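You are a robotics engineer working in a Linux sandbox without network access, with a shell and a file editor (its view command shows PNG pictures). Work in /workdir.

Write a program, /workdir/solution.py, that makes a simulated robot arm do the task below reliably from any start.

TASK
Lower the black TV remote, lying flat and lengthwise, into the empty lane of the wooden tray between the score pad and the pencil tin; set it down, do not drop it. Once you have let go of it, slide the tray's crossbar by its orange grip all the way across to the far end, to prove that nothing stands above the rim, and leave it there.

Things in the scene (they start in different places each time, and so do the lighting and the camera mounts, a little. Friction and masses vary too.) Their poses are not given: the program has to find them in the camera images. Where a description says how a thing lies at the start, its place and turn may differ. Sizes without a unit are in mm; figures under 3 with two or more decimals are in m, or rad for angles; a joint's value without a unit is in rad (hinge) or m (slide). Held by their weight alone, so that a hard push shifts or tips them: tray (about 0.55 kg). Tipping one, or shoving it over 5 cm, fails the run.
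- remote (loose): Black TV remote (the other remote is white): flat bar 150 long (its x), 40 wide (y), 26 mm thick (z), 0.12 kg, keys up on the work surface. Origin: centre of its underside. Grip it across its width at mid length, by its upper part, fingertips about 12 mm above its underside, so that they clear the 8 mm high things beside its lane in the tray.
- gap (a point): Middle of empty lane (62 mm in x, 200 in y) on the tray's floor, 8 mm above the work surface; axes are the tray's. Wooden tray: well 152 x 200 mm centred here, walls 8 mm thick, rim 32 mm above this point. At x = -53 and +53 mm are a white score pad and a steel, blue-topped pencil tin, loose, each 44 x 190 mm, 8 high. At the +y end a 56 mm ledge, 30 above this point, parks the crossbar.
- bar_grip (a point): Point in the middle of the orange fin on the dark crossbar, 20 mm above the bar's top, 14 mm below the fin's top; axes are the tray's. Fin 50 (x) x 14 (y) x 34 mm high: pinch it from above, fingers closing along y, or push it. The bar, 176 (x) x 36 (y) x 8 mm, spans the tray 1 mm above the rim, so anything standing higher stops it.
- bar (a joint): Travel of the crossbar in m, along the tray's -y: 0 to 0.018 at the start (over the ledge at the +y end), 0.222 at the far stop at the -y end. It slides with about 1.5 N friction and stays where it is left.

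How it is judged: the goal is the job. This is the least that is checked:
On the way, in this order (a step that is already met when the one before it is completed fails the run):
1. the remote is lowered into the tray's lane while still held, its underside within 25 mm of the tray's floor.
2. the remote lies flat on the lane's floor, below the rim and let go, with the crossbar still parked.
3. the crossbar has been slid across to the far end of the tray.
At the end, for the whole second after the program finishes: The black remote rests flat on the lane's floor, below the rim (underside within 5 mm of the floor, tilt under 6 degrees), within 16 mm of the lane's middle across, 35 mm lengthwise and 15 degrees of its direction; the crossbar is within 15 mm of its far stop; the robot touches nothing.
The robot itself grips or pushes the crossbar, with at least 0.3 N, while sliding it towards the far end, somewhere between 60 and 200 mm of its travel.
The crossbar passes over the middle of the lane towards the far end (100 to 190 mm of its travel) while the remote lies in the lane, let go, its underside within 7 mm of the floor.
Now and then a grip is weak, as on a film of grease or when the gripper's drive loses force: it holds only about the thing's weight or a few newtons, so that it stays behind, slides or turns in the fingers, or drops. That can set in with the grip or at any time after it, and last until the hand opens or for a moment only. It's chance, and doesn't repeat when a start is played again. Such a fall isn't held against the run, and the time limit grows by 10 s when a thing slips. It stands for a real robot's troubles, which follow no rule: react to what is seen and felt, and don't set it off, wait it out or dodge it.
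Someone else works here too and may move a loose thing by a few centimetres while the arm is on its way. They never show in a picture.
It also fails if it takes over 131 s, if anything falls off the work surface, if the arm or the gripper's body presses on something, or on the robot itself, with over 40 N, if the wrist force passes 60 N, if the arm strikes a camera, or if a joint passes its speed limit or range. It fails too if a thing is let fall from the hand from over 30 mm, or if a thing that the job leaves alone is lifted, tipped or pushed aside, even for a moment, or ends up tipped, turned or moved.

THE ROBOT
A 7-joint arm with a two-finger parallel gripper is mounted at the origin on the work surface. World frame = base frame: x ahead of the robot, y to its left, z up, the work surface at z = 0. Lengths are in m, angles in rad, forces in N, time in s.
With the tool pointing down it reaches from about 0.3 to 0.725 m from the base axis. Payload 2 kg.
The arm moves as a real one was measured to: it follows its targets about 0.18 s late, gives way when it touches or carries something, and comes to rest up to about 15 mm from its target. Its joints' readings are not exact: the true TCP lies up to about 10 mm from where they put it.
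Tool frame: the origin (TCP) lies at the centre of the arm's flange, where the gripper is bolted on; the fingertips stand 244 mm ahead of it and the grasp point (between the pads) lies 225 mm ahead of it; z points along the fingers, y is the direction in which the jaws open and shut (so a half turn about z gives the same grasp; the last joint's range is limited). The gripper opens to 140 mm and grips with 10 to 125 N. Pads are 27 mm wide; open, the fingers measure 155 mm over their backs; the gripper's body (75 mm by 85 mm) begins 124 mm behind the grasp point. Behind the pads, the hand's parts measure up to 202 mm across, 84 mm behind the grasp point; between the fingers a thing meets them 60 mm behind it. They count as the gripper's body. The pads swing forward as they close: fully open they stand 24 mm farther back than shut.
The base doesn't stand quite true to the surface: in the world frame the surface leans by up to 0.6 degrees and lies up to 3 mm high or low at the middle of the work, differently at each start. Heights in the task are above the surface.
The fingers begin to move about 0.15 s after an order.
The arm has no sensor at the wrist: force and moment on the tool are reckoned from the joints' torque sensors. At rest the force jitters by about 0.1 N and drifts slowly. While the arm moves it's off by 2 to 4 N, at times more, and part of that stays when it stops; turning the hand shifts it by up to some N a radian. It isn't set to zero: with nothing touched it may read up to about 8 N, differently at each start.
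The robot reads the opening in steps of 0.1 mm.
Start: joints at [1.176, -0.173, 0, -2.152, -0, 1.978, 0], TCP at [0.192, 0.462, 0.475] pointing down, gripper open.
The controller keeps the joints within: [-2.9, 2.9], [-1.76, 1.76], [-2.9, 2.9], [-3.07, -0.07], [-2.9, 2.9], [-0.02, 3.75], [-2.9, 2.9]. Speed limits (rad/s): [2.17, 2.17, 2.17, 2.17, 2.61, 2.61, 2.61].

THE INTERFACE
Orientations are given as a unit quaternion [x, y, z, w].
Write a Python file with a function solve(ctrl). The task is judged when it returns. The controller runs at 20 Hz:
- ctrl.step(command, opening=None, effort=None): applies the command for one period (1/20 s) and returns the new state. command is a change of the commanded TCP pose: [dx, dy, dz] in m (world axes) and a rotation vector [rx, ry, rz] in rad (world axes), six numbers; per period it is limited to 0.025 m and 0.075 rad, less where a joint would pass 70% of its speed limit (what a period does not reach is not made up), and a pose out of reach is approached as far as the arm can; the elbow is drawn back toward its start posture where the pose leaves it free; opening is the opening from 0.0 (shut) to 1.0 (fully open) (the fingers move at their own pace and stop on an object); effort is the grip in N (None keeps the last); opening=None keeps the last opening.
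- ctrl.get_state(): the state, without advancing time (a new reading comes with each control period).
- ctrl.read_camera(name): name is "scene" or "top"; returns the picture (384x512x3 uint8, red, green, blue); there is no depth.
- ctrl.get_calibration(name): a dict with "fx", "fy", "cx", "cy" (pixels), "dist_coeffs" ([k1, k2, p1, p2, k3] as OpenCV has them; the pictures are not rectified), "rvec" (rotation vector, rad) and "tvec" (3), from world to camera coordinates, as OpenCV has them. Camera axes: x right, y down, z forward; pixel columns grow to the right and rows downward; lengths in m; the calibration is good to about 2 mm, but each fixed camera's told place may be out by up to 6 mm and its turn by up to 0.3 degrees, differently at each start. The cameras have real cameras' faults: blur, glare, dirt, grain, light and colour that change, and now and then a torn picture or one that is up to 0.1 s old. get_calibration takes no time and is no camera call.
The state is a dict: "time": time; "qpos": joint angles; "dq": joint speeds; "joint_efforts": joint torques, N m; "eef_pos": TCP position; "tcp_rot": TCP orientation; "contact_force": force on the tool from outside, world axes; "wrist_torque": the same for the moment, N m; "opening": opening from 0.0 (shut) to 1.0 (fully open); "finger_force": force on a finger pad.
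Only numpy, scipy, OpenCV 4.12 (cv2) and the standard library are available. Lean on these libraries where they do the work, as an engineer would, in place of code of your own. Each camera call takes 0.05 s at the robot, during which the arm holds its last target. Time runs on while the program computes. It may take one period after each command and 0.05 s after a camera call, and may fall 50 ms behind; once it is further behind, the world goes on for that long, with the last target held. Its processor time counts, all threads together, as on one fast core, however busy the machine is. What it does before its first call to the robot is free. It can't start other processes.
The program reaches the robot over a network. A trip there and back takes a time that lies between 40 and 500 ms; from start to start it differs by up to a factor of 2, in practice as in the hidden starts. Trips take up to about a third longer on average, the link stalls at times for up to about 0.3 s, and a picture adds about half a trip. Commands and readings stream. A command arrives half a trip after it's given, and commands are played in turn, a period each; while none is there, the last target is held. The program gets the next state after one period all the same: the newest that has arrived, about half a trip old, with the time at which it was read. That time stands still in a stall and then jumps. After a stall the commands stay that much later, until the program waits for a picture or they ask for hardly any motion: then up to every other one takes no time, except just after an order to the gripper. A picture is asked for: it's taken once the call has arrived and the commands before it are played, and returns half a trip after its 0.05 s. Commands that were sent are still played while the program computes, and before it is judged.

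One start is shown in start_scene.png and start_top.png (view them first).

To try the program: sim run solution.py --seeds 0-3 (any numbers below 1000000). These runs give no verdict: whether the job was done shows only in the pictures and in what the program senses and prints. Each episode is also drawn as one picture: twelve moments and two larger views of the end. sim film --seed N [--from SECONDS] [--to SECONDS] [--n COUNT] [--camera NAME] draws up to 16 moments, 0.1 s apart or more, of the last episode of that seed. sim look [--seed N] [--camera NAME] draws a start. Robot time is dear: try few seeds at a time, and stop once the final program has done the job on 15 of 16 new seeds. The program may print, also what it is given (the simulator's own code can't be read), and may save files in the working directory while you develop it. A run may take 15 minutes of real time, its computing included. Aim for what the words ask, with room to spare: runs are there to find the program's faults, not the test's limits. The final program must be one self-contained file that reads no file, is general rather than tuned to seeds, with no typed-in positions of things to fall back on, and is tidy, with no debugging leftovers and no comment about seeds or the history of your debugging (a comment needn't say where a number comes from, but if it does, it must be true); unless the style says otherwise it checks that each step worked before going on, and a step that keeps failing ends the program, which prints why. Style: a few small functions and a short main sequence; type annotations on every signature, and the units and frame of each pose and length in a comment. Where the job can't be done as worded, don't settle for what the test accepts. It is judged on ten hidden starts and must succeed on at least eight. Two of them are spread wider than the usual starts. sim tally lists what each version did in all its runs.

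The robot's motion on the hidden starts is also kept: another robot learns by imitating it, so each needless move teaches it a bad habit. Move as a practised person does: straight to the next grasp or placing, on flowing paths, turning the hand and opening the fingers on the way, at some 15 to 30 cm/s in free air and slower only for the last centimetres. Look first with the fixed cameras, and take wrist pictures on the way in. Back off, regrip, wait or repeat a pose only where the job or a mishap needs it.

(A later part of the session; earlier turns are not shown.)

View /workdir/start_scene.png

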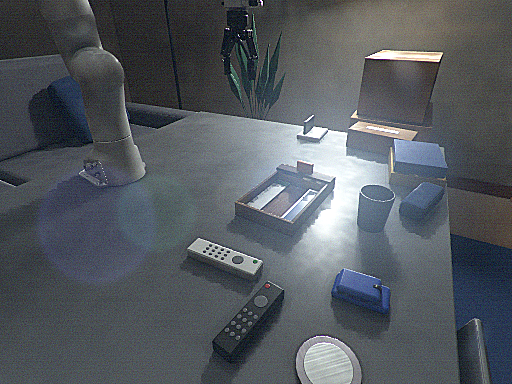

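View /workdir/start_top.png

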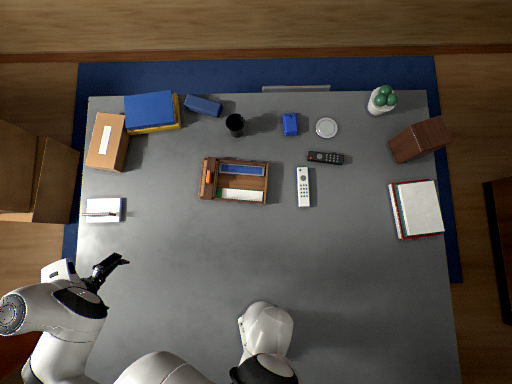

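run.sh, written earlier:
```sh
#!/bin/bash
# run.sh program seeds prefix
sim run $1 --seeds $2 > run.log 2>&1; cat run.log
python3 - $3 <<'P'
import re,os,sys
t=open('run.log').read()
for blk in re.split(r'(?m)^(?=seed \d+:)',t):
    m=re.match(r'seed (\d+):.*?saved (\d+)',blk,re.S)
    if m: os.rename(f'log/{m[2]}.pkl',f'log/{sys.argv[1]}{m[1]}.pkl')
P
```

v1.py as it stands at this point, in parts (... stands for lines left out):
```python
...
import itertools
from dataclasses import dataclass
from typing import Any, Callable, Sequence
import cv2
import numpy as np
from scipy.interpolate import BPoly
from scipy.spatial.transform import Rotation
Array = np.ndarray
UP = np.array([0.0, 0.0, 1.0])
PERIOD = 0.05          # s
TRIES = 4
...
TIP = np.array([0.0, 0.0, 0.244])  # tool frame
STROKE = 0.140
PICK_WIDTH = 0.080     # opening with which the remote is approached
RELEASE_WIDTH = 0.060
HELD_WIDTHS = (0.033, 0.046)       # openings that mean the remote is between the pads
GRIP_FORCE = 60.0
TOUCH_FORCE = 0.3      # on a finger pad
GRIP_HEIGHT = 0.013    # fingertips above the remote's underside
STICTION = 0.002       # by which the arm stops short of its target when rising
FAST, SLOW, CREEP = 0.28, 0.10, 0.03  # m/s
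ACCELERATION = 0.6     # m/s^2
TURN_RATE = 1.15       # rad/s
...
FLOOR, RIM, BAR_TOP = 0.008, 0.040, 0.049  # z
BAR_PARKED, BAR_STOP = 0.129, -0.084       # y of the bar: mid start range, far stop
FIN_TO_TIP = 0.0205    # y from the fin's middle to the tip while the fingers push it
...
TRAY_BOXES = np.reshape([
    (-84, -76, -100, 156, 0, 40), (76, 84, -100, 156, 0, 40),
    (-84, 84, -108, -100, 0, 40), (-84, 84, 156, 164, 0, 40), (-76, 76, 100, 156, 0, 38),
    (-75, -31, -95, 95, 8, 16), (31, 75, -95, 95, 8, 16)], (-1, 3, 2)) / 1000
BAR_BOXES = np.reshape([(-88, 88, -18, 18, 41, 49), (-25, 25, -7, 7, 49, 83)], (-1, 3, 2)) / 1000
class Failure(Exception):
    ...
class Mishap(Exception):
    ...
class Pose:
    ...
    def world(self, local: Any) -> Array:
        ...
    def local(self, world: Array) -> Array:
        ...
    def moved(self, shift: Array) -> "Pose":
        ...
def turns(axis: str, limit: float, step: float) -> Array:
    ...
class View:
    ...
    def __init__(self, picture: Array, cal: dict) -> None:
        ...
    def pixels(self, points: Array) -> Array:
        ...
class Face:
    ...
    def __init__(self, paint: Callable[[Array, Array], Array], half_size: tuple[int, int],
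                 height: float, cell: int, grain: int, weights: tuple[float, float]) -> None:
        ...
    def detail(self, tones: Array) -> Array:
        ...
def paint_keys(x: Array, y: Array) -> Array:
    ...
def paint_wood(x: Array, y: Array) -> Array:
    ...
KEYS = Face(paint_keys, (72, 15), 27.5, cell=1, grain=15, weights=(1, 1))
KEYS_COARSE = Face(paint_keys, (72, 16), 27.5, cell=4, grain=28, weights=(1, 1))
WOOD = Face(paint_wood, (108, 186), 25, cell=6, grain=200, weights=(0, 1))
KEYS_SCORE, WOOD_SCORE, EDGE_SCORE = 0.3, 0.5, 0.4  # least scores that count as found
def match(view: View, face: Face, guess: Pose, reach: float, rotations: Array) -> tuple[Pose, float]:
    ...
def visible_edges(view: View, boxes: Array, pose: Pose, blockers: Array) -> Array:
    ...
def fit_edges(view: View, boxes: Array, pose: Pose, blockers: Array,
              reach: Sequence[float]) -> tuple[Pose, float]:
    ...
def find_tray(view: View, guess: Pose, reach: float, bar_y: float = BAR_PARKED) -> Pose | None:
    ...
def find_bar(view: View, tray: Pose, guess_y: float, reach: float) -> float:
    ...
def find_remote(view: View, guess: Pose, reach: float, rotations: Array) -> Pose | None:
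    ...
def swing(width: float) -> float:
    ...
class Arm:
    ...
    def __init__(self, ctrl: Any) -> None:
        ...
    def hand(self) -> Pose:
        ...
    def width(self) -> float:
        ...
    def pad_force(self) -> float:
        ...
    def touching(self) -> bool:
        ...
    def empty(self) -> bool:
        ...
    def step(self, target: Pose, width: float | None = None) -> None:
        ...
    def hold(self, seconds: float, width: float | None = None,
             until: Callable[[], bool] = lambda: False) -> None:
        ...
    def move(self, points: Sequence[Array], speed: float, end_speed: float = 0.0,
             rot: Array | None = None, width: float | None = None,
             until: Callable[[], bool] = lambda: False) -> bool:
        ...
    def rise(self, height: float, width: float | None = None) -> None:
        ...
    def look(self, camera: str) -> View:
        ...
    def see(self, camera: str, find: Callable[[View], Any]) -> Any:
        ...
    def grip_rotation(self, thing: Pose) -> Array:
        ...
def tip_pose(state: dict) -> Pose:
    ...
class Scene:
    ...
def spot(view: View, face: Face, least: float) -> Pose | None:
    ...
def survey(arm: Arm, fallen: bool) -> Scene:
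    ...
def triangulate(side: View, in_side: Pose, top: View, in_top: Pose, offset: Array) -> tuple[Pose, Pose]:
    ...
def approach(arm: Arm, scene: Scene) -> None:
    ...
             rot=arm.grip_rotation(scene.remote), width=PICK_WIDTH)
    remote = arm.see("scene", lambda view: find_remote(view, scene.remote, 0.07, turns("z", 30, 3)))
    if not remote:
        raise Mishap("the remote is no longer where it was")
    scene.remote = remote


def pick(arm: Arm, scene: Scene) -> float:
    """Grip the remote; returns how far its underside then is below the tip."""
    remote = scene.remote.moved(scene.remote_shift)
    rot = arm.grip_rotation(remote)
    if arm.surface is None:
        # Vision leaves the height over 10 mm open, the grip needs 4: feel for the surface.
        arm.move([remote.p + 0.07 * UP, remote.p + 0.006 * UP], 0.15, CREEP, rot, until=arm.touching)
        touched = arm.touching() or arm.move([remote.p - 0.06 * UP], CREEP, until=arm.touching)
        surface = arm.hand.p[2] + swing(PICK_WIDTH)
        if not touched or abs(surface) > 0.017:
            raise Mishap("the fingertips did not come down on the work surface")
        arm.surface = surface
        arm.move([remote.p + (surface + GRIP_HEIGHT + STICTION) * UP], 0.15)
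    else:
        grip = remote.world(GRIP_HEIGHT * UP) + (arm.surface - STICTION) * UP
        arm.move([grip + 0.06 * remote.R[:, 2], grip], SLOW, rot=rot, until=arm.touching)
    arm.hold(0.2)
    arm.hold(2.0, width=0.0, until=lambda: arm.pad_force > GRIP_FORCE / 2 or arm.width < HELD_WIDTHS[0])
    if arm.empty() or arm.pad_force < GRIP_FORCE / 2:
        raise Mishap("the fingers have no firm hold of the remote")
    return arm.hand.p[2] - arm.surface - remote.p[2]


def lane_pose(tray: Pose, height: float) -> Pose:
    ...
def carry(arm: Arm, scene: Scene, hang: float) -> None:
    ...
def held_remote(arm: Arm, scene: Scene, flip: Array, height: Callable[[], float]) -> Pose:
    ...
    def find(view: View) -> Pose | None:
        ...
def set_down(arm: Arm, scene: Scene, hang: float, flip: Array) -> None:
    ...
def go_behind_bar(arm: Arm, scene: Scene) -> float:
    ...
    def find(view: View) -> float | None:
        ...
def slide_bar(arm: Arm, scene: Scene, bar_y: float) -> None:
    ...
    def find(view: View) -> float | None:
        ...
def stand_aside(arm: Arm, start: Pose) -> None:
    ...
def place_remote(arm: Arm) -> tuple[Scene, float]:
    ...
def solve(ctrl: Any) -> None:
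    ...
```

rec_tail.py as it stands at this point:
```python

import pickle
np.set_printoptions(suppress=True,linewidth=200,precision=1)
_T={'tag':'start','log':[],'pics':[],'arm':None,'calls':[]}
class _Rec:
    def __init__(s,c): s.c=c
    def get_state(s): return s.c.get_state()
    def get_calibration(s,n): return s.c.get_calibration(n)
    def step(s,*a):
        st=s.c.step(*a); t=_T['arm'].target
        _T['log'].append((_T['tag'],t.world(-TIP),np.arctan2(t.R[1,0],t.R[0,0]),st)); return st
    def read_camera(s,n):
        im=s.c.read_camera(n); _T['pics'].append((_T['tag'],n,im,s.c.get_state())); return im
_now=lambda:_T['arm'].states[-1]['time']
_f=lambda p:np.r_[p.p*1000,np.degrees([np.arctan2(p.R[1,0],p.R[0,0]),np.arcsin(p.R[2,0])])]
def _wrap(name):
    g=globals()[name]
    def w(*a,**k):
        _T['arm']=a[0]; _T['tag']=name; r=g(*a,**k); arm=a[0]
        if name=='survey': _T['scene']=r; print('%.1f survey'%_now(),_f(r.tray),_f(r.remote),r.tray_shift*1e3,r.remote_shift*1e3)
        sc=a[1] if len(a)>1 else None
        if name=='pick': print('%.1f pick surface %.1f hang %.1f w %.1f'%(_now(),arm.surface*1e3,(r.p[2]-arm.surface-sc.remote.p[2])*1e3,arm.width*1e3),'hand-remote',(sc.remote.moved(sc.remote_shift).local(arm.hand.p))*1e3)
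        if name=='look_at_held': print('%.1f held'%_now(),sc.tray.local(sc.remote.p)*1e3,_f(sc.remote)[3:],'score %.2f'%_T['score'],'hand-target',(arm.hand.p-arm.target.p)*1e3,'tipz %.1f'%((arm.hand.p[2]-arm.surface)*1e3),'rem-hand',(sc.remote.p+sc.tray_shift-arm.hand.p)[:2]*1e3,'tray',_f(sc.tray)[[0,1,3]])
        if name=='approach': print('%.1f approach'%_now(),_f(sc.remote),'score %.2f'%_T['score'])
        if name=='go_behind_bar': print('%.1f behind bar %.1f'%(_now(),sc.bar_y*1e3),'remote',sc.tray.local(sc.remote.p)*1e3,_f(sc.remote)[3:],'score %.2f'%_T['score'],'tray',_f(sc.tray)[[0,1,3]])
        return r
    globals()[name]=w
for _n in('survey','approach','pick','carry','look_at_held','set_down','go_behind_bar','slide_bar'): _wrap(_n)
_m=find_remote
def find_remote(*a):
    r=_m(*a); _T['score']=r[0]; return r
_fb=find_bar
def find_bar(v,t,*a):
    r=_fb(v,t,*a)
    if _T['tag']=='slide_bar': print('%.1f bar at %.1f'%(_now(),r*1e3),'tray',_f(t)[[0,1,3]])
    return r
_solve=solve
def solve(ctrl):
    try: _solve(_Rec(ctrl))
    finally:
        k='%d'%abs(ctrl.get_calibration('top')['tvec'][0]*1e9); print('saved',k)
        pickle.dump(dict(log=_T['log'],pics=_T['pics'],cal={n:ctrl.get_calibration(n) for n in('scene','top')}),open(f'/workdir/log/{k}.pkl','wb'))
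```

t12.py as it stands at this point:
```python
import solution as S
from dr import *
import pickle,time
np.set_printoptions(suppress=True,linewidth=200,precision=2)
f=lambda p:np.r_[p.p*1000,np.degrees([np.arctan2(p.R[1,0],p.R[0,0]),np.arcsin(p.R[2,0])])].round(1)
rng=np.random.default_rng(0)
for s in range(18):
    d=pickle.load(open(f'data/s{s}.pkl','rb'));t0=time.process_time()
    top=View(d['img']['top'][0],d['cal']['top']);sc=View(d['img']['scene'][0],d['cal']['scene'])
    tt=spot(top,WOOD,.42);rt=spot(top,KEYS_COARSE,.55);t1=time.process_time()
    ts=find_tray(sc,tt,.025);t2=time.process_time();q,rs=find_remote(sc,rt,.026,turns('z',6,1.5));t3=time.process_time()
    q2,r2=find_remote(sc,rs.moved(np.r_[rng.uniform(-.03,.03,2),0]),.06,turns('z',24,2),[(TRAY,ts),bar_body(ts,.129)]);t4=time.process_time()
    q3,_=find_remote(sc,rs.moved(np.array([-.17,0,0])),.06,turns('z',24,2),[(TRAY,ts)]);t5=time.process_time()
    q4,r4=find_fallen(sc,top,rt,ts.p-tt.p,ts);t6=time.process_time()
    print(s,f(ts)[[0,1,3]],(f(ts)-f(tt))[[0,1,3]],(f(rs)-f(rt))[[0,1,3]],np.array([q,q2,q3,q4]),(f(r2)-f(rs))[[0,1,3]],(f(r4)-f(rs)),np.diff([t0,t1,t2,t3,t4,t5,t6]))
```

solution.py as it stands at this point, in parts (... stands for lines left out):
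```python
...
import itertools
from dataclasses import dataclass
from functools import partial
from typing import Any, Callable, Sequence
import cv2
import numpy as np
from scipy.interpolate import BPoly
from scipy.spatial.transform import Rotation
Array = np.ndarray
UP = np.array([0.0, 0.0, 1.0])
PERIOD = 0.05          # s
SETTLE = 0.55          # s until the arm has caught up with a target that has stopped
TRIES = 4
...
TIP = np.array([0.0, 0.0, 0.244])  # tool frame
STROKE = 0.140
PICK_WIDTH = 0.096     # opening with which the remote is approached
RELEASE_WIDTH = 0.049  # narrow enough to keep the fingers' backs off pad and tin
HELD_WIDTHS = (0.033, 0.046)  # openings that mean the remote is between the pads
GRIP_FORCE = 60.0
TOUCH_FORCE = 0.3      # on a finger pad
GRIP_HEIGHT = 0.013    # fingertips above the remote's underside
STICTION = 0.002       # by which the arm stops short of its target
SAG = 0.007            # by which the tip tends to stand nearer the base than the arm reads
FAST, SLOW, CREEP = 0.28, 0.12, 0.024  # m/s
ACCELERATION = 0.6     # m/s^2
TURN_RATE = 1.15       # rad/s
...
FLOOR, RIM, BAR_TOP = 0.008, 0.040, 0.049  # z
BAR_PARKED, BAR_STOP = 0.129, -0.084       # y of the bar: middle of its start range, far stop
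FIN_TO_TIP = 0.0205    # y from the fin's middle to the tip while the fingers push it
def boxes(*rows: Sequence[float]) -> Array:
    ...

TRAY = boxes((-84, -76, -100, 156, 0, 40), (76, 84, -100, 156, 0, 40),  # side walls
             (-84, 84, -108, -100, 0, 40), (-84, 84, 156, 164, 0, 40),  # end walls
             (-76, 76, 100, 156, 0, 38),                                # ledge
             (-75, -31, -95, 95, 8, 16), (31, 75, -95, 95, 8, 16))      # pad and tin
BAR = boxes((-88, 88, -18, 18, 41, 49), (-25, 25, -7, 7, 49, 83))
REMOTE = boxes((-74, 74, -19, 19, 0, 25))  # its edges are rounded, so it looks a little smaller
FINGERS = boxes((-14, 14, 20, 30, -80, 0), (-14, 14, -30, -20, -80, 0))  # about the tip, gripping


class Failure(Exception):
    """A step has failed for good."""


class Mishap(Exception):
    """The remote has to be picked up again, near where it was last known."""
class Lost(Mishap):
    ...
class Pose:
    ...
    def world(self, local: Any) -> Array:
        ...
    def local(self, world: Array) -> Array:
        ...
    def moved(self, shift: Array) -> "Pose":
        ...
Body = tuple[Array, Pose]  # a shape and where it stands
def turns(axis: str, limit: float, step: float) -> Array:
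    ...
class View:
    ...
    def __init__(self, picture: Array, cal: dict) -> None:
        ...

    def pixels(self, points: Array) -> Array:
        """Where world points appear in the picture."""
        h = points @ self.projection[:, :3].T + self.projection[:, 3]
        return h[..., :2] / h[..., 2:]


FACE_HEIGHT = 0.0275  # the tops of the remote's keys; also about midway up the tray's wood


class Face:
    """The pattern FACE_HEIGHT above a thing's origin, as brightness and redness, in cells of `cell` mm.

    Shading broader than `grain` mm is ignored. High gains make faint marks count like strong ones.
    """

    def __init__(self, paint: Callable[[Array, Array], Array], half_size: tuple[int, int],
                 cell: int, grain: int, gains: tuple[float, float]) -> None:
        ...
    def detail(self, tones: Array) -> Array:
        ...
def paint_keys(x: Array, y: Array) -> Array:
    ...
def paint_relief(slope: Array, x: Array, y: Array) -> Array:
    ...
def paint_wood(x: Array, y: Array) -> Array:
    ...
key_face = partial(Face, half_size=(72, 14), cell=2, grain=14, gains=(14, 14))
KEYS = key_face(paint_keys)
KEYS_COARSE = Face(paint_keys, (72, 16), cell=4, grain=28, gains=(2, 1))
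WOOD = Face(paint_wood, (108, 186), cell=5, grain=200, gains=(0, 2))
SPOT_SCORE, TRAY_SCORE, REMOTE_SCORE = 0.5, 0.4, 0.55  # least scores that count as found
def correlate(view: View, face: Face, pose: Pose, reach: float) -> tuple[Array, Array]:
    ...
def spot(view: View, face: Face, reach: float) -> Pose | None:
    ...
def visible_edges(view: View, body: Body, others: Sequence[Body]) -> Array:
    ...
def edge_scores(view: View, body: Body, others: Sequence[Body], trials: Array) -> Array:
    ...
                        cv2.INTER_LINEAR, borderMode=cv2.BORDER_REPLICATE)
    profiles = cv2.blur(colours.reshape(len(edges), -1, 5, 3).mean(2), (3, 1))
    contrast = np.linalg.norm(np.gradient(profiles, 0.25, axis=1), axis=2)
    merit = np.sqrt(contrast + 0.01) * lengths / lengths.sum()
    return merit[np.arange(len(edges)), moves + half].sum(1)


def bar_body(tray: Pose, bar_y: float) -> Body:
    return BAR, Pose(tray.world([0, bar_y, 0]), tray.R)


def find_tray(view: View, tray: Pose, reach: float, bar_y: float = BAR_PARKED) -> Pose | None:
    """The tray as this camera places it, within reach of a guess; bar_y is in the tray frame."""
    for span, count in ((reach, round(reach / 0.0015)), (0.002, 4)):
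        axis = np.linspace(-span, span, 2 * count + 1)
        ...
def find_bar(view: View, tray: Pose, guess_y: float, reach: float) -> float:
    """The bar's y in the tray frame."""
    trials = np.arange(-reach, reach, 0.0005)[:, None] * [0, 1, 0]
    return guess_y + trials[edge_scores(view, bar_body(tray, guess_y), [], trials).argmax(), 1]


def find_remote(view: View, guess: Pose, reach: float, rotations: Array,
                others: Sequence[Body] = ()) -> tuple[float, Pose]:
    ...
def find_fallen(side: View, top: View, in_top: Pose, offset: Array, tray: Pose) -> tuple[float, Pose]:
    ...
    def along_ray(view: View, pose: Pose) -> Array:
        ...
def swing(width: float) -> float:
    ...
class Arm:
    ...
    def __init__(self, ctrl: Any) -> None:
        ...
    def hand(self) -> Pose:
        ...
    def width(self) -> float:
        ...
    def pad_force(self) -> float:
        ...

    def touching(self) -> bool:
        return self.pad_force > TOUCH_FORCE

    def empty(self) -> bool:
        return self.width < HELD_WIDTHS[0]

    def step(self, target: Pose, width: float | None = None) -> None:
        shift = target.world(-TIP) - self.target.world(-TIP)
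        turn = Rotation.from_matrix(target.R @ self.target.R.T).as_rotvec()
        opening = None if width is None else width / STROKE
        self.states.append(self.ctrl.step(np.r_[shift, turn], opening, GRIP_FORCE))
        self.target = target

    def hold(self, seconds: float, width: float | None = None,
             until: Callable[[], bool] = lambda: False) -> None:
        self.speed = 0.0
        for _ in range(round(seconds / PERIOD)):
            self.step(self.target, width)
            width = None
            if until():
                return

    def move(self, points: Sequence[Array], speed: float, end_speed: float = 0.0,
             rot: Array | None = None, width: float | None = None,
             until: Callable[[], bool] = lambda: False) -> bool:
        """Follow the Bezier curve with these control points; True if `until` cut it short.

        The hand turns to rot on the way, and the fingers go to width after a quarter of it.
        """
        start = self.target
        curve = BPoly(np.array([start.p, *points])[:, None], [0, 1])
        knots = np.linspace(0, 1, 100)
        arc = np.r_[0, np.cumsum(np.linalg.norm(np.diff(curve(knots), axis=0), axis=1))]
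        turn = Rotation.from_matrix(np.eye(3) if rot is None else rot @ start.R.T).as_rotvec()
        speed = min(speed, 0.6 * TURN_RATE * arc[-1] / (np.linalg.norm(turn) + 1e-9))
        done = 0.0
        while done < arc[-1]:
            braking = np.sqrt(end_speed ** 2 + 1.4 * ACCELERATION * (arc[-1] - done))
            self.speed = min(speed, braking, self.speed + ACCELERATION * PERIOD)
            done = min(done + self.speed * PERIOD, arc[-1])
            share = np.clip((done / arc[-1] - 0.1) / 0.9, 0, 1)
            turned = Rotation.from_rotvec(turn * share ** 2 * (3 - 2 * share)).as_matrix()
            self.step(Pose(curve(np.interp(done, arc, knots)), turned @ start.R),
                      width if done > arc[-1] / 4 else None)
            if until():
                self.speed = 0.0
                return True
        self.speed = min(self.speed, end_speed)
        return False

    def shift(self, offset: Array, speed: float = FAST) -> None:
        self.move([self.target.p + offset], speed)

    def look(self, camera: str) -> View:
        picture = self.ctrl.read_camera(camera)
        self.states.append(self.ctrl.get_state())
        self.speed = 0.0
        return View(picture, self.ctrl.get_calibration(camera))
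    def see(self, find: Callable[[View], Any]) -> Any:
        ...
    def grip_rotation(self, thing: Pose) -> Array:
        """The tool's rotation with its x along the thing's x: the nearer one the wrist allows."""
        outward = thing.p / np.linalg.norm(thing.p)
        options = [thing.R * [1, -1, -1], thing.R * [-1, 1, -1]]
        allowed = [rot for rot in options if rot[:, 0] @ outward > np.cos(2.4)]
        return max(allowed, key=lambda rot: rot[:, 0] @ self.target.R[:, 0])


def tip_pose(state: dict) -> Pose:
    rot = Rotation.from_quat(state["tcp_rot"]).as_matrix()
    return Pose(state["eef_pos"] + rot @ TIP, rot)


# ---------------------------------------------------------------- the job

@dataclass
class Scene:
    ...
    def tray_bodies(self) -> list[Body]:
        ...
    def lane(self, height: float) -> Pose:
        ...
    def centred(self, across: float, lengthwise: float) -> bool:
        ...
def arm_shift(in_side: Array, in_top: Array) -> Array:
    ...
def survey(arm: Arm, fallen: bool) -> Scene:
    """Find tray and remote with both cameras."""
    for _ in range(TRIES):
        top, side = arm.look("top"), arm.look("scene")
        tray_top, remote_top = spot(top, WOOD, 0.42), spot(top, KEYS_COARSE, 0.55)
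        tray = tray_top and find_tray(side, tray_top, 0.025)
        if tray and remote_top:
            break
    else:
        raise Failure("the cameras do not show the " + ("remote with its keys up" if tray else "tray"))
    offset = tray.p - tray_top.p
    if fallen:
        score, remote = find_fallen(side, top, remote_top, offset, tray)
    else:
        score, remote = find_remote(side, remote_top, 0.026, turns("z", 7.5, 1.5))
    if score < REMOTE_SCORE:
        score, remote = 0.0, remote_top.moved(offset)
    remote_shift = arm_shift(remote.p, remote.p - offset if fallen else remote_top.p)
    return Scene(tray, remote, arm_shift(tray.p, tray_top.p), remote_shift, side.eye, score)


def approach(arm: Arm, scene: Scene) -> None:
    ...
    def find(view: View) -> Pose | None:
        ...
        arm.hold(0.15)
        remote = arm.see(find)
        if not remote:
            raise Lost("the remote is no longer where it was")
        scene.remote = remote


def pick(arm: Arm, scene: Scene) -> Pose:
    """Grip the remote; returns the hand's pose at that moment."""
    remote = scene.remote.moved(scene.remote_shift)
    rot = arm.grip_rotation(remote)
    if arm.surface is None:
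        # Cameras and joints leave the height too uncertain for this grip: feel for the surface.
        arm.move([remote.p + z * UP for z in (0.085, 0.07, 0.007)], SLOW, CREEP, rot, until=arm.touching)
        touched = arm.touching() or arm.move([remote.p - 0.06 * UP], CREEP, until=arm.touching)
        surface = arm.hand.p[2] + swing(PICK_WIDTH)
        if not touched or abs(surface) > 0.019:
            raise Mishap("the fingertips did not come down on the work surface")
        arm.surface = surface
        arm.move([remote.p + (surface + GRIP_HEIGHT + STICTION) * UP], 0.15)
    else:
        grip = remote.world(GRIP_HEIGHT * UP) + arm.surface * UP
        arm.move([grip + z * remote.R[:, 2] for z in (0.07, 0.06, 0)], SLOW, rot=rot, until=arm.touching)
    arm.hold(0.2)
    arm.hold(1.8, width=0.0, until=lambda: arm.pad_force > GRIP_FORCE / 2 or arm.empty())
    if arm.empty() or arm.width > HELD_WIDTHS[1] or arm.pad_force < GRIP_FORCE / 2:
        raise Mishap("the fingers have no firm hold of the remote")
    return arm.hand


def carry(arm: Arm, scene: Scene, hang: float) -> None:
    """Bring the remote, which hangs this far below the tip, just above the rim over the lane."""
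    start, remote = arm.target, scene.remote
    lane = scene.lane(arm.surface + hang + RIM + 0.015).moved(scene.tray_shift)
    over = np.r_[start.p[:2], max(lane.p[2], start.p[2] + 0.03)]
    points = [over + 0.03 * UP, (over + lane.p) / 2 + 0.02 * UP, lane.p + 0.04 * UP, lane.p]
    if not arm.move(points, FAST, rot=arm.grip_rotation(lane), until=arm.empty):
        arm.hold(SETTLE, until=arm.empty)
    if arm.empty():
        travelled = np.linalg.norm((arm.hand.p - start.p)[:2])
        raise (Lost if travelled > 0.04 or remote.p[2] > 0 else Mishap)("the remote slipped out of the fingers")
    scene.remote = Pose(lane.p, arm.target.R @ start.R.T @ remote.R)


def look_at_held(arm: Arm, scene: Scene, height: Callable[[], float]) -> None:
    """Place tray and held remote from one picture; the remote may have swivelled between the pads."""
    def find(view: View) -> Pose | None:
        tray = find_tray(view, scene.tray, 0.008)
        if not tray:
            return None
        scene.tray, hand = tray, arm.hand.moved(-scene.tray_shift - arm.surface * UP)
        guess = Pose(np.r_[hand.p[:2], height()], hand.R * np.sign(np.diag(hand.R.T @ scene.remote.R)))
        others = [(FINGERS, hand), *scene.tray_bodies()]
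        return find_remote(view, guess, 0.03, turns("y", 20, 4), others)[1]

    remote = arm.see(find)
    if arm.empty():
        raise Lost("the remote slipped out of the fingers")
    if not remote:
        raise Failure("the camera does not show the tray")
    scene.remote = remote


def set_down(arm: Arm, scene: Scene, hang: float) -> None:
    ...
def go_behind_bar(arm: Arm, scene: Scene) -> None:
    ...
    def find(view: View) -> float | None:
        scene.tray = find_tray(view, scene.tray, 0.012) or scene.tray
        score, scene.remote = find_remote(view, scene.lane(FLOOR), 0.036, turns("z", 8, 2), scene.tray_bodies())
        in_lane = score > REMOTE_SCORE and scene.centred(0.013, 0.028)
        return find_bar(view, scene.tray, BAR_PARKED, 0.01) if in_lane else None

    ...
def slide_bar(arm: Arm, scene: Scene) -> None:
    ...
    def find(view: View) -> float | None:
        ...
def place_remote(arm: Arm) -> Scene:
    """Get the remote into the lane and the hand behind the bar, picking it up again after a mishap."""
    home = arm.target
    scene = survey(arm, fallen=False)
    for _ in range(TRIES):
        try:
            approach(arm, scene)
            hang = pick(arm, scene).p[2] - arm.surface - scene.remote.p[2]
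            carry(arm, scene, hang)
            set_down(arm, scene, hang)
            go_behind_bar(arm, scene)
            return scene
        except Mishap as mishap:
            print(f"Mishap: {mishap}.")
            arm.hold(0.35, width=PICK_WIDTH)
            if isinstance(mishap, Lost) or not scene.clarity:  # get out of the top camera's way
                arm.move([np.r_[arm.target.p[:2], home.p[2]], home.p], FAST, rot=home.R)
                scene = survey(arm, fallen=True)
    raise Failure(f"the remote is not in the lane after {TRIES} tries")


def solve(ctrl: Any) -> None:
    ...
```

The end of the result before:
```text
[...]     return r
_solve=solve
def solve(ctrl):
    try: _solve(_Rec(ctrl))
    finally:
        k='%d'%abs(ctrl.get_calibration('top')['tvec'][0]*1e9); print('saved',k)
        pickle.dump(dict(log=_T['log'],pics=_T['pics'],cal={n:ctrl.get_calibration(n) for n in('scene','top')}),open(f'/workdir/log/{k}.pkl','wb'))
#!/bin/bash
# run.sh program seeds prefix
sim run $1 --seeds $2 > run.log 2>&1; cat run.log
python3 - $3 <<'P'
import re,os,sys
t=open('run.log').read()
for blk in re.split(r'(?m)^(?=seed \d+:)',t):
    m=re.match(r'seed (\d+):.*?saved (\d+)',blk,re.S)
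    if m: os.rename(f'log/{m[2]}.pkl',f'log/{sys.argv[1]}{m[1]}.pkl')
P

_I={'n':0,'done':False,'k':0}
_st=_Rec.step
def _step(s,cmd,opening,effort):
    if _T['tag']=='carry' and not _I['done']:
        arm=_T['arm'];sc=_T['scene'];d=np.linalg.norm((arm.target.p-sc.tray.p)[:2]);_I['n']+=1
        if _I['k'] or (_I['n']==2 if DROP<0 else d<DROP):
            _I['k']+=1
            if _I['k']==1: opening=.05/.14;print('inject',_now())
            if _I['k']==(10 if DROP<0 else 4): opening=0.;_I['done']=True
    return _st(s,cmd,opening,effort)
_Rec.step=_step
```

```bash
cd /workdir && cp solution.py sol_before_tidy.py && python3 - <<'P'
s=open('solution.py').read()
def rep(a,b):
    global s
    assert s.count(a)==1,(s.count(a),a)
    s=s.replace(a,b)
rep('''FACE_HEIGHT = 0.0275  # the tops of the remote's keys; also about midway up the tray's wood


''','')
rep('''FINGERS = boxes((-14, 14, 20, 30, -80, 0), (-14, 14, -30, -20, -80, 0))  # about the tip, gripping
''','''FINGERS = boxes((-14, 14, 20, 30, -80, 0), (-14, 14, -30, -20, -80, 0))  # about the tip, gripping
FACE_HEIGHT = 0.0275  # of the keys' tops above the remote's underside; also about midway up the tray
''')
rep('''def bar_body(tray: Pose, bar_y: float) -> Body:
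''','''def bar_body(tray: Pose, bar_y: float) -> Body:
    """The crossbar with its middle at bar_y (m, tray frame)."""
''')
rep('''    """The bar's y in the tray frame."""''','''    """The bar's y (m, tray frame), within reach of a guess."""''')
rep('''    def step(self, target: Pose, width: float | None = None) -> None:
''','''    def step(self, target: Pose, width: float | None = None) -> None:
        """Command the tip's pose for one period, and the opening (m) if given."""
''')
rep('''             until: Callable[[], bool] = lambda: False) -> None:
        self.speed = 0.0
''','''             until: Callable[[], bool] = lambda: False) -> None:
        """Keep the target while the arm catches up or the fingers go to width (m)."""
        self.speed = 0.0
''')
rep('''        """Follow the Bezier curve with these control points; True if `until` cut it short.

        The hand turns to rot on the way, and the fingers go to width after a quarter of it.
''','''        """Follow the Bezier curve with these control points (m, world); True if `until` cut it short.

        The hand turns to rot on the way, and the fingers go to width (m) after a quarter of it.
''')
rep('''    def shift(self, offset: Array, speed: float = FAST) -> None:
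''','''    def shift(self, offset: Array, speed: float = FAST) -> None:
        """Move straight by this offset (m, world axes)."""
''')
rep('''def tip_pose(state: dict) -> Pose:
''','''def tip_pose(state: dict) -> Pose:
    """The tip's pose (world frame) in one of the controller's states."""
''')
rep('''def pick(arm: Arm, scene: Scene) -> Pose:
    """Grip the remote; returns the hand's pose at that moment."""''','''def pick(arm: Arm, scene: Scene) -> float:
    """Grip the remote; returns how far (m) its underside hangs below the tip."""''')
rep('''    return arm.hand


def carry''','''    return arm.hand.p[2] - arm.surface - scene.remote.p[2]


def carry''')
rep('''hang = pick(arm, scene).p[2] - arm.surface - scene.remote.p[2]''','''hang = pick(arm, scene)''')
rep('''        travelled = np.linalg.norm((arm.hand.p - start.p)[:2])
        raise (Lost if travelled > 0.04 or remote.p[2] > 0 else Mishap)("the remote slipped out of the fingers")
''','''        stayed_behind = np.linalg.norm((arm.hand.p - start.p)[:2]) < 0.04 and remote.p[2] == 0
        raise (Mishap if stayed_behind else Lost)("the remote slipped out of the fingers")
''')
rep('''        score, scene.remote = find_remote(view, scene.lane(FLOOR), 0.036, turns("z", 8, 2), scene.tray_bodies())
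''','''        lane = scene.lane(FLOOR)
        score, scene.remote = find_remote(view, lane, 0.036, turns("z", 8, 2), scene.tray_bodies())
''')
rep('''    """Place tray and held remote from one picture; the remote may have swivelled between the pads."""''',
'''    """Place tray and held remote, its underside at height() (m above the surface), from one picture.

    The remote may have swivelled between the pads.
    """''')
rep('''    home = arm.target
    scene = survey(arm, fallen=False)
    for _ in range(TRIES):
''','''    home = arm.target
    scene = survey(arm, fallen=False)
    for tries_left in reversed(range(TRIES)):
''')
rep('''            if isinstance(mishap, Lost) or not scene.clarity:  # get out of the top camera's way
                arm.move([np.r_[arm.target.p[:2], home.p[2]], home.p], FAST, rot=home.R)
''','''            if tries_left and (isinstance(mishap, Lost) or not scene.clarity):
                arm.move([np.r_[arm.target.p[:2], home.p[2]], home.p], FAST, rot=home.R)  # clear the view
''')
rep('''    """Find tray and remote with both cameras."""''','''    """Find tray and remote with both cameras; a fallen remote need not lie flat on the surface."""''')
open('solution.py','w').write(s)
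t=open('rec_tail.py').read()
t=t.replace("(r.p[2]-arm.surface-sc.remote.p[2])*1e3","r*1e3")
open('rec_tail.py','w').write(t)
P
awk 'length>110{print FILENAME": "FNR": "length}' solution.py; python3 -m pyflakes solution.py 2>&1 | head; python3 -c "import solution"; cat solution.py rec_tail.py > dev.py; ./run.sh dev.py 40-43 f
```

```text
seed 40: ran (26.6 s, 1.57 s of it while the program computed)
  peaks (forces smoothed over 0.04 s; joint_speed as a share of its limit): {'wrist_N': 14.45, 'joint_speed': 0.43}
  printed:
    1.3 survey [578.3 152.7   0.  -18.2   0. ] [ 504.2 -422.8    0.  -135.     0. ] [ 2.4 -5.   0. ] [ 1.8 -6.7  0. ]
    7.1 approach [ 504.2 -422.8    0.  -135.     0. ] score 1.38
    11.2 pick surface 9.1 hang 13.6 w 36.4 hand-remote [-4.   1.2 22.8]
    15.2 held [-23.6   7.   52.9] [-107.8   -0.1] score 1.24 hand-target [-7.5 -0.4 -2.3] tipz 66.3 rem-hand [-12.2  14.4] tray [578.8 152.6 -18.5]
    17.7 held [ 5.2 -4.5  8. ] [-109.4    0.2] score 1.24 hand-target [-5.8 -0.3  5.6] tipz 18.2 rem-hand [-10.    7.8] tray [579.1 151.9 -18.4]
    20.6 behind bar 138.5 remote [ 7.8 -6.3  8. ] [-110.    0.] score 1.61 tray [578.1 152.3 -18. ]
    25.0 bar at -82.5 tray [578.  148.7 -18.2]
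    Done: the remote lies in the lane and the crossbar is at the far end.
    saved 4553113
seed 41: ran (29.38 s, 1.69 s of it while the program computed)
  peaks (forces smoothed over 0.04 s; joint_speed as a share of its limit): {'wrist_N': 13.85, 'joint_speed': 0.34}; upsets: ['remote was moved 15 mm at 5.1 s']
  printed:
    0.9 survey [569.5 109.1   0.   12.7   0. ] [ 604.3 -288.8    0.    15.     0. ] [ 4.6 -0.6  0. ] [ 5.6 -4.3  0. ]
    6.3 approach [ 606.  -302.9    0.    15.     0. ] score 1.54
    10.0 pick surface 11.8 hang 13.2 w 37.1 hand-remote [ 3.1  0.8 25. ]
    Mishap: the remote slipped out of the fingers.
    12.8 approach [ 599.9 -269.2    0.    17.     0. ] score 1.34
    14.8 pick surface 11.8 hang 14.2 w 36.2 hand-remote [-4.4  1.5 26. ]
    18.5 held [-1.  28.3 55.9] [101.1   4.4] score 1.49 hand-target [-1.2  2.2 -1.1] tipz 68.1 rem-hand [-5.  25.4] tray [570.5 109.3  12.7]
    20.8 held [ 0.3 -8.3  7.9] [101.5  -0.4] score 1.37 hand-target [1.3 0.3 6.4] tipz 19.6 rem-hand [-5.9 19.2] tray [569.9 109.2  12.6]
    23.5 behind bar 133.5 remote [  3.6 -12.1   8. ] [101.   0.] score 1.46 tray [569.  108.5  13. ]
    27.9 bar at -80.0 tray [567.2 101.   11.4]
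    Done: the remote lies in the lane and the crossbar is at the far end.
    saved 12262890
seed 42: ran (32.82 s, 1.81 s of it while the program computed)
  peaks (forces smoothed over 0.04 s; joint_speed as a share of its limit): {'wrist_N': 17.43, 'joint_speed': 0.36}
  printed:
    1.3 survey [628.1   2.5   0.    7.8   0. ] [ 597.6 -237.4    0.   -91.5    0. ] [ 6.2 -1.4  0. ] [ 5.4 -4.6  0. ]
    6.7 approach [ 597.7 -235.4    0.   -91.5    0. ] score 1.52
    11.4 pick surface 6.7 hang 13.7 w 36.5 hand-remote [-2.6  2.7 20.4]
    Mishap: the remote slipped out of the fingers.
    15.2 approach [ 605.7 -233.6    0.   -91.5    0. ] score 1.47
    17.8 pick surface 6.7 hang 13.7 w 36.4 hand-remote [ 0.4 -6.  20.4]
    20.9 held [ 6.2  7.7 55.1] [-81.8  -1.1] score 1.49 hand-target [-0.3  3.6  0.1] tipz 68.8 rem-hand [5.4 4.8] tray [628.1   2.5   8. ]
    23.4 held [ 0.6 -0.4  8. ] [-82.4  -0.5] score 1.43 hand-target [ 0.3  3.3 10.4] tipz 23.1 rem-hand [5.4 4.8] tray [628.1   2.5   7.9]
    26.5 behind bar 127.5 remote [0. 0. 8.] [-82.3   0. ] score 1.60 tray [628.1   2.5   7.7]
    31.2 bar at -81.0 tray [625.6  -4.3   6.9]
    Done: the remote lies in the lane and the crossbar is at the far end.
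    saved 44408136
seed 43: ran (25.63 s, 1.44 s of it while the program computed)
  peaks (forces smoothed over 0.04 s; joint_speed as a share of its limit): {'wrist_N': 16.22, 'joint_speed': 0.43}
  printed:
    1.3 survey [483.8 -61.    0.   13.3   0. ] [ 500.8 -386.8    0.    52.5    0. ] [ 9.  -5.8  0. ] [ 7.1 -5.5  0. ]
    6.8 approach [ 500.8 -386.8    0.    52.5    0. ] score 1.46
    11.0 pick surface 9.6 hang 12.5 w 36.4 hand-remote [ 3.7 -1.5 22.1]
    14.3 held [ 5.2  7.  53.9] [101.8   4.8] score 1.44 hand-target [ 1.8  3.6 -1.4] tipz 66.1 rem-hand [1.1 4.3] tray [483.3 -61.1  13.2]
    16.7 held [-0.7  1.3  8.5] [101.8   4.5] score 1.22 hand-target [ 3.1  3.7 10.8] tipz 22.3 rem-hand [-1.2  5.9] tray [483.2 -60.6  13.3]
    19.6 behind bar 138.5 remote [-0.1 -2.   8. ] [101.3   0. ] score 1.54 tray [484.2 -60.9  13.3]
    24.0 bar at -87.5 tray [481.7 -58.5  13.2]
    Done: the remote lies in the lane and the crossbar is at the far end.
    saved 20697081
seed 40 drawn, picture: /workdir/pics/film_52_40.png
seed 41 drawn, picture: /workdir/pics/film_52_41.png
seed 42 drawn, picture: /workdir/pics/film_52_42.png
seed 43 drawn, picture: /workdir/pics/film_52_43.png
4 run
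```

View /workdir/pics/film_52_41.png

```bash
cd /workdir && python3 - <<'P'
import pickle,numpy as np
np.set_printoptions(suppress=True,linewidth=200,precision=1)
for f,t0,t1 in(('f41',9.2,12.2),('f42',10.6,13.8)):
    d=pickle.load(open(f'log/{f}.pkl','rb'));print(f)
    for tag,p,yaw,st in d['log'][::2]:
        if t0<st['time']<t1: print('%.2f'%st['time'],tag,np.array(st['eef_pos'])*1e3,'w %.1f ff %.1f'%(st['opening']*140,st['finger_force']),np.array(st['contact_force']))
P
python3 t15.py f40 f41 f42 f43 2>&1 | tail -5; cat t15.py
```

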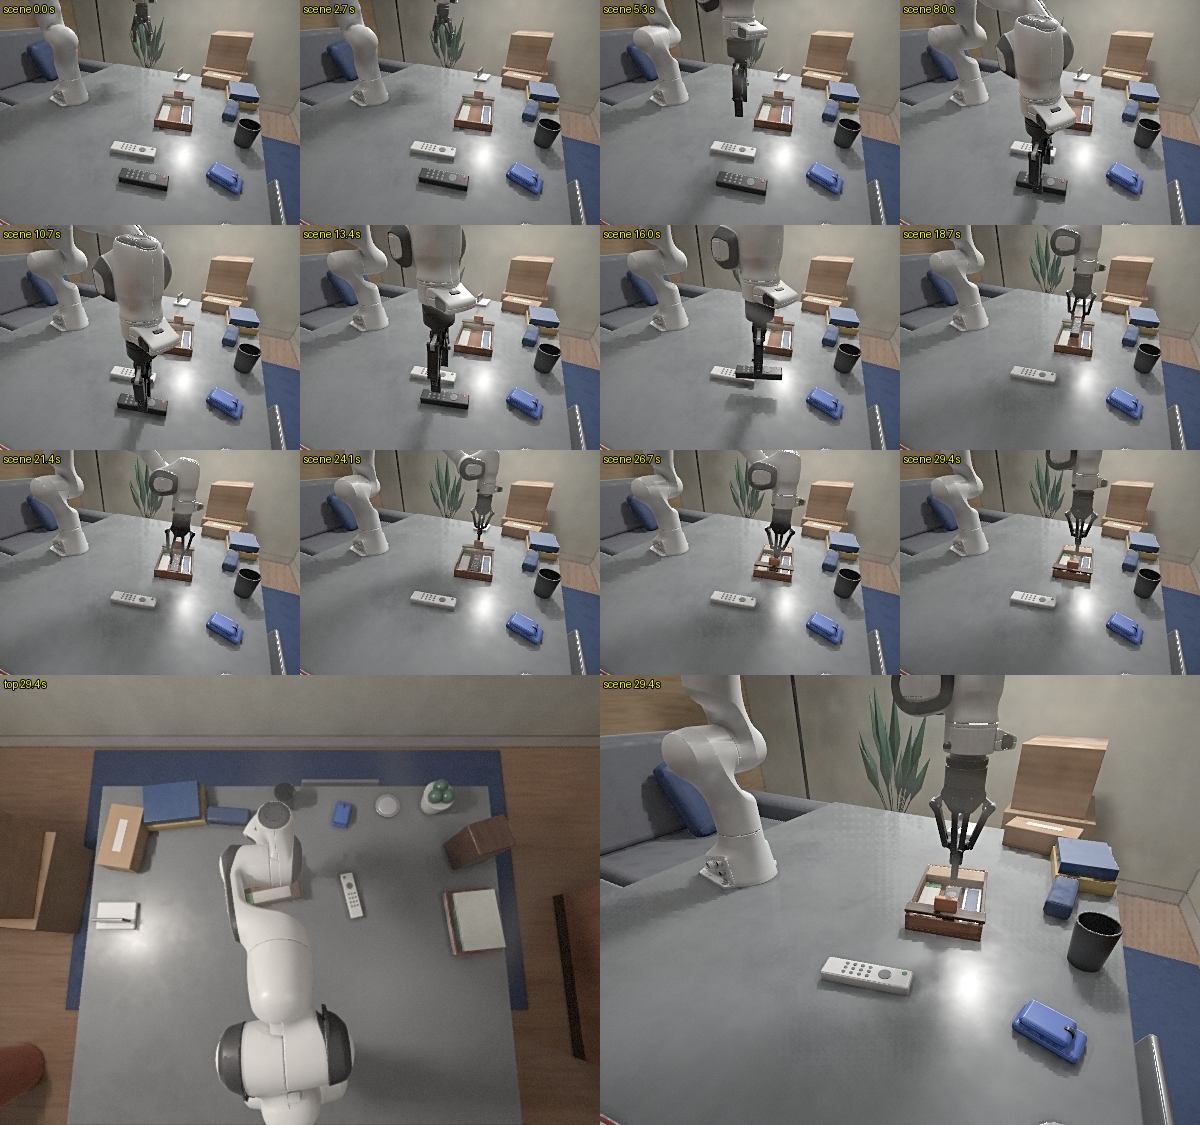

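```text
f41
9.22 pick [ 607.6 -303.4  246.7] w 96.0 ff 0.0 [-0.9  2.   2.2]
9.32 pick [ 609.4 -304.3  249.9] w 96.0 ff 0.0 [-1.6 -0.4  0.6]
9.40 pick [ 610.9 -305.   254.6] w 96.0 ff 0.0 [-0.4  0.8  1.1]
9.54 pick [ 612.  -305.6  264.2] w 96.0 ff 0.0 [-0.2  1.7  2.1]
9.65 pick [ 611.9 -305.7  268.1] w 96.0 ff 0.0 [0.  1.1 1.7]
9.75 pick [ 611.8 -305.7  268.6] w 96.0 ff 0.0 [-0.7  0.7  1. ]
9.75 pick [ 611.8 -305.7  268.6] w 96.0 ff 0.0 [-0.7  0.7  1. ]
9.88 pick [ 611.8 -305.7  268.4] w 67.4 ff 0.0 [0.1 0.7 0.1]
10.05 carry [ 611.9 -306.1  270.4] w 36.3 ff 62.7 [-1.6  0.2 -0.1]
10.15 carry [ 611.9 -305.8  270.1] w 36.3 ff 62.7 [-1.   0.3  0.4]
10.23 carry [ 611.9 -305.6  269.8] w 36.3 ff 62.5 [0.  0.2 5.3]
10.34 carry [ 611.9 -305.6  269.7] w 38.8 ff 21.1 [0.4 0.6 3.4]
10.43 carry [ 611.9 -305.6  269.6] w 38.8 ff 20.5 [-0.2  0.9  4.2]
10.47 carry [ 611.9 -305.6  269.6] w 38.8 ff 20.4 [-0.3  1.   4.2]
10.57 carry [ 611.9 -305.6  269.7] w 38.8 ff 20.3 [-0.3  0.8  2.3]
10.72 carry [ 612.  -304.6  272.6] w 38.8 ff 19.4 [-1.1 -0.1  0.4]
10.82 carry [ 613.  -300.9  280.7] w 36.6 ff 1.1 [-1.9 -2.1  0.2]
10.94 carry [ 616.2 -289.8  299.2] w 0.2 ff 0.0 [-1.9 -0.   1.6]
11.03 carry [ 618.3 -275.6  312.8] w 0.0 ff 0.0 [-0.1 -1.3  3.8]
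11.13 carry [ 619.2 -255.6  323.7] w 0.0 ff 0.0 [0.8 0.  3.3]
11.23 carry [ 618.9 -233.7  330.1] w 0.0 ff 0.0 [-1.9 -0.4  1.7]
11.32 approach [ 617.9 -213.1  333.5] w 0.0 ff 0.0 [-0.4 -0.6  3.4]
11.43 approach [ 616.  -191.   336.2] w 0.0 ff 0.0 [-1.1  1.2  3.2]
11.54 approach [ 613.5 -179.4  337.9] w 20.3 ff 0.0 [-1.1  0.9  2. ]
11.64 approach [ 611.2 -178.   338.4] w 45.3 ff 0.0 [-0.7 -0.1  2.9]
11.69 approach [ 610.4 -178.3  338.2] w 57.8 ff 0.0 [-1.6  1.4  3.5]
11.79 approach [ 609.7 -179.2  337.8] w 82.8 ff 0.0 [-1.1  1.3  1.4]
11.94 approach [ 608.7 -182.4  340.2] w 96.0 ff 0.0 [-1.5  2.6  1.6]
12.03 approach [ 606.3 -190.   342.9] w 96.0 ff 0.0 [0.3 2.7 1.5]
12.14 approach [ 600.7 -207.4  344. ] w 96.0 ff 0.0 [-1.5  3.4  2.4]
f42
10.69 pick [ 601.6 -238.3  245.5] w 96.0 ff 0.0 [-1.7 -2.1  0. ]
10.78 pick [ 602.9 -238.3  251.2] w 96.0 ff 0.0 [-1.8 -2.2  0.2]
10.88 pick [ 603.5 -238.4  258.1] w 96.0 ff 0.0 [-3.2 -1.9  1.7]
10.97 pick [ 603.4 -238.5  262.1] w 96.0 ff 0.0 [-2. -2.  1.]
11.16 pick [ 603.2 -238.8  263. ] w 79.9 ff 0.0 [-1.8 -1.7  0.6]
11.22 pick [ 603.2 -238.8  262.8] w 63.2 ff 0.0 [-2.7 -0.8  0.1]
11.32 pick [ 603.  -238.8  262.7] w 38.6 ff 24.0 [-4.2 -1.3 28.8]
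11.43 carry [ 603.3 -238.9  264.6] w 36.5 ff 63.0 [-2.9 -2.7  0.4]
11.50 carry [ 603.3 -238.7  264.3] w 36.5 ff 63.0 [-3.2 -2.4 -0.9]
11.60 carry [ 603.3 -238.6  264.2] w 38.9 ff 20.9 [-2.7 -2.  -1.2]
11.73 carry [ 603.2 -238.6  264. ] w 39.4 ff 11.2 [-2.  -2.5 -1.2]
11.83 carry [ 603.2 -238.6  263.9] w 39.4 ff 11.1 [-2.  -1.8 -0.7]
11.96 carry [ 603.2 -238.6  263.8] w 39.4 ff 11.1 [-1.8 -1.9 -0.8]
12.06 carry [ 603.2 -238.6  263.8] w 39.4 ff 11.2 [-1.9 -1.9  0.3]
12.14 carry [ 603.2 -238.6  263.7] w 39.4 ff 11.1 [-1.4 -2.2  0.8]
12.20 carry [ 603.2 -238.6  263.7] w 39.4 ff 11.1 [-1.6 -1.9  0.3]
12.30 carry [ 603.2 -238.5  263.9] w 39.4 ff 11.0 [-2.5 -2.1 -1.5]
12.38 carry [ 603.3 -238.2  265.8] w 39.4 ff 10.6 [-2.5 -2.3 -1.3]
12.47 carry [ 604.1 -236.1  273.4] w 39.4 ff 7.7 [-1.8 -3.1 -2.6]
12.57 carry [ 606.1 -229.7  287.8] w 6.9 ff 0.0 [-2.2 -3.3 -0.8]
12.73 carry [ 612.  -203.2  316.3] w 0.0 ff 0.0 [-2.3 -3.1  1.3]
12.82 carry [ 617.4 -179.   329.6] w 0.0 ff 0.0 [-1.6 -3.7  0.9]
12.84 carry [ 618.4 -174.2  331.5] w 0.0 ff 0.0 [-2.6 -3.   1.2]
12.94 approach [ 624.4 -144.2  339.7] w 0.0 ff 0.0 [-1.5 -2.6  2.2]
13.04 approach [ 629.3 -114.3  342.9] w 0.0 ff 0.0 [-2.9 -1.9  1. ]
13.24 approach [635.6 -58.6 342.3] w 0.0 ff 0.0 [-2.  -1.1  2.5]
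13.34 approach [636.7 -35.  341.4] w 0.0 ff 0.0 [-1.6 -1.   0.4]
13.44 approach [636.8 -18.  340.4] w 0.9 ff 0.0 [-1.7  0.3  0.3]
13.52 approach [636.7 -12.5 339.9] w 18.2 ff 0.0 [-2.9 -1.9  0.8]
13.57 approach [636.6 -11.6 339.7] w 30.7 ff 0.0 [-2.9 -3.   0.6]
13.67 approach [636.5 -12.8 339.6] w 55.7 ff 0.0 [-3.4 -3.2 -0.3]
f40 {'approach': 2.6, 'pick': 14.5, 'carry': 5.0, 'look_at_held': 3.7, 'go_behind_bar': 3.6, 'slide_bar': 5.9}
f41 {'approach': 4.1, 'pick': 14.0, 'carry': 5.6, 'look_at_held': 5.0, 'go_behind_bar': 5.4, 'slide_bar': 6.4}
f42 {'approach': 3.8, 'pick': 28.4, 'carry': 4.4, 'look_at_held': 4.7, 'go_behind_bar': 4.6, 'slide_bar': 7.3}
f43 {'approach': 3.5, 'pick': 16.1, 'carry': 4.3, 'look_at_held': 6.2, 'go_behind_bar': 6.1, 'slide_bar': 6.0}
from dr import *
import pickle,sys
np.set_printoptions(suppress=True,linewidth=200,precision=1)
rows=[]
for s in sys.argv[1:]:
    d=pickle.load(open(f'log/{s}.pkl','rb'));top=View(d['pics'][0][2],d['cal']['top']);sc=View(d['pics'][1][2],d['cal']['scene'])
    ts=find_tray(sc,spot(top,WOOD,.42),.025);o=[]
    P=[p for p in d['pics'] if p[0] in('look_at_held','go_behind_bar','slide_bar')]
    for tag,n,im,st in [P[0],*P[-3:]]:
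        o.append(draw(View(im,d['cal'][n]),(255*(im/255)**.7).astype(np.uint8),d['cal'][n],[(np.r_[TRAY[-2:],boxes((-19,19,-74,74,32,33))],ts)],5,(96,80)))
    rows.append(np.hstack(o))
    F0=d['log'][0][3]['contact_force'];pk={}
    for l in d['log']: pk[l[0]]=max(pk.get(l[0],0),round(float(np.linalg.norm(l[3]['contact_force']-F0)),1))
    print(s,pk)
cv2.imwrite('pics/z.png',np.vstack(rows))
```

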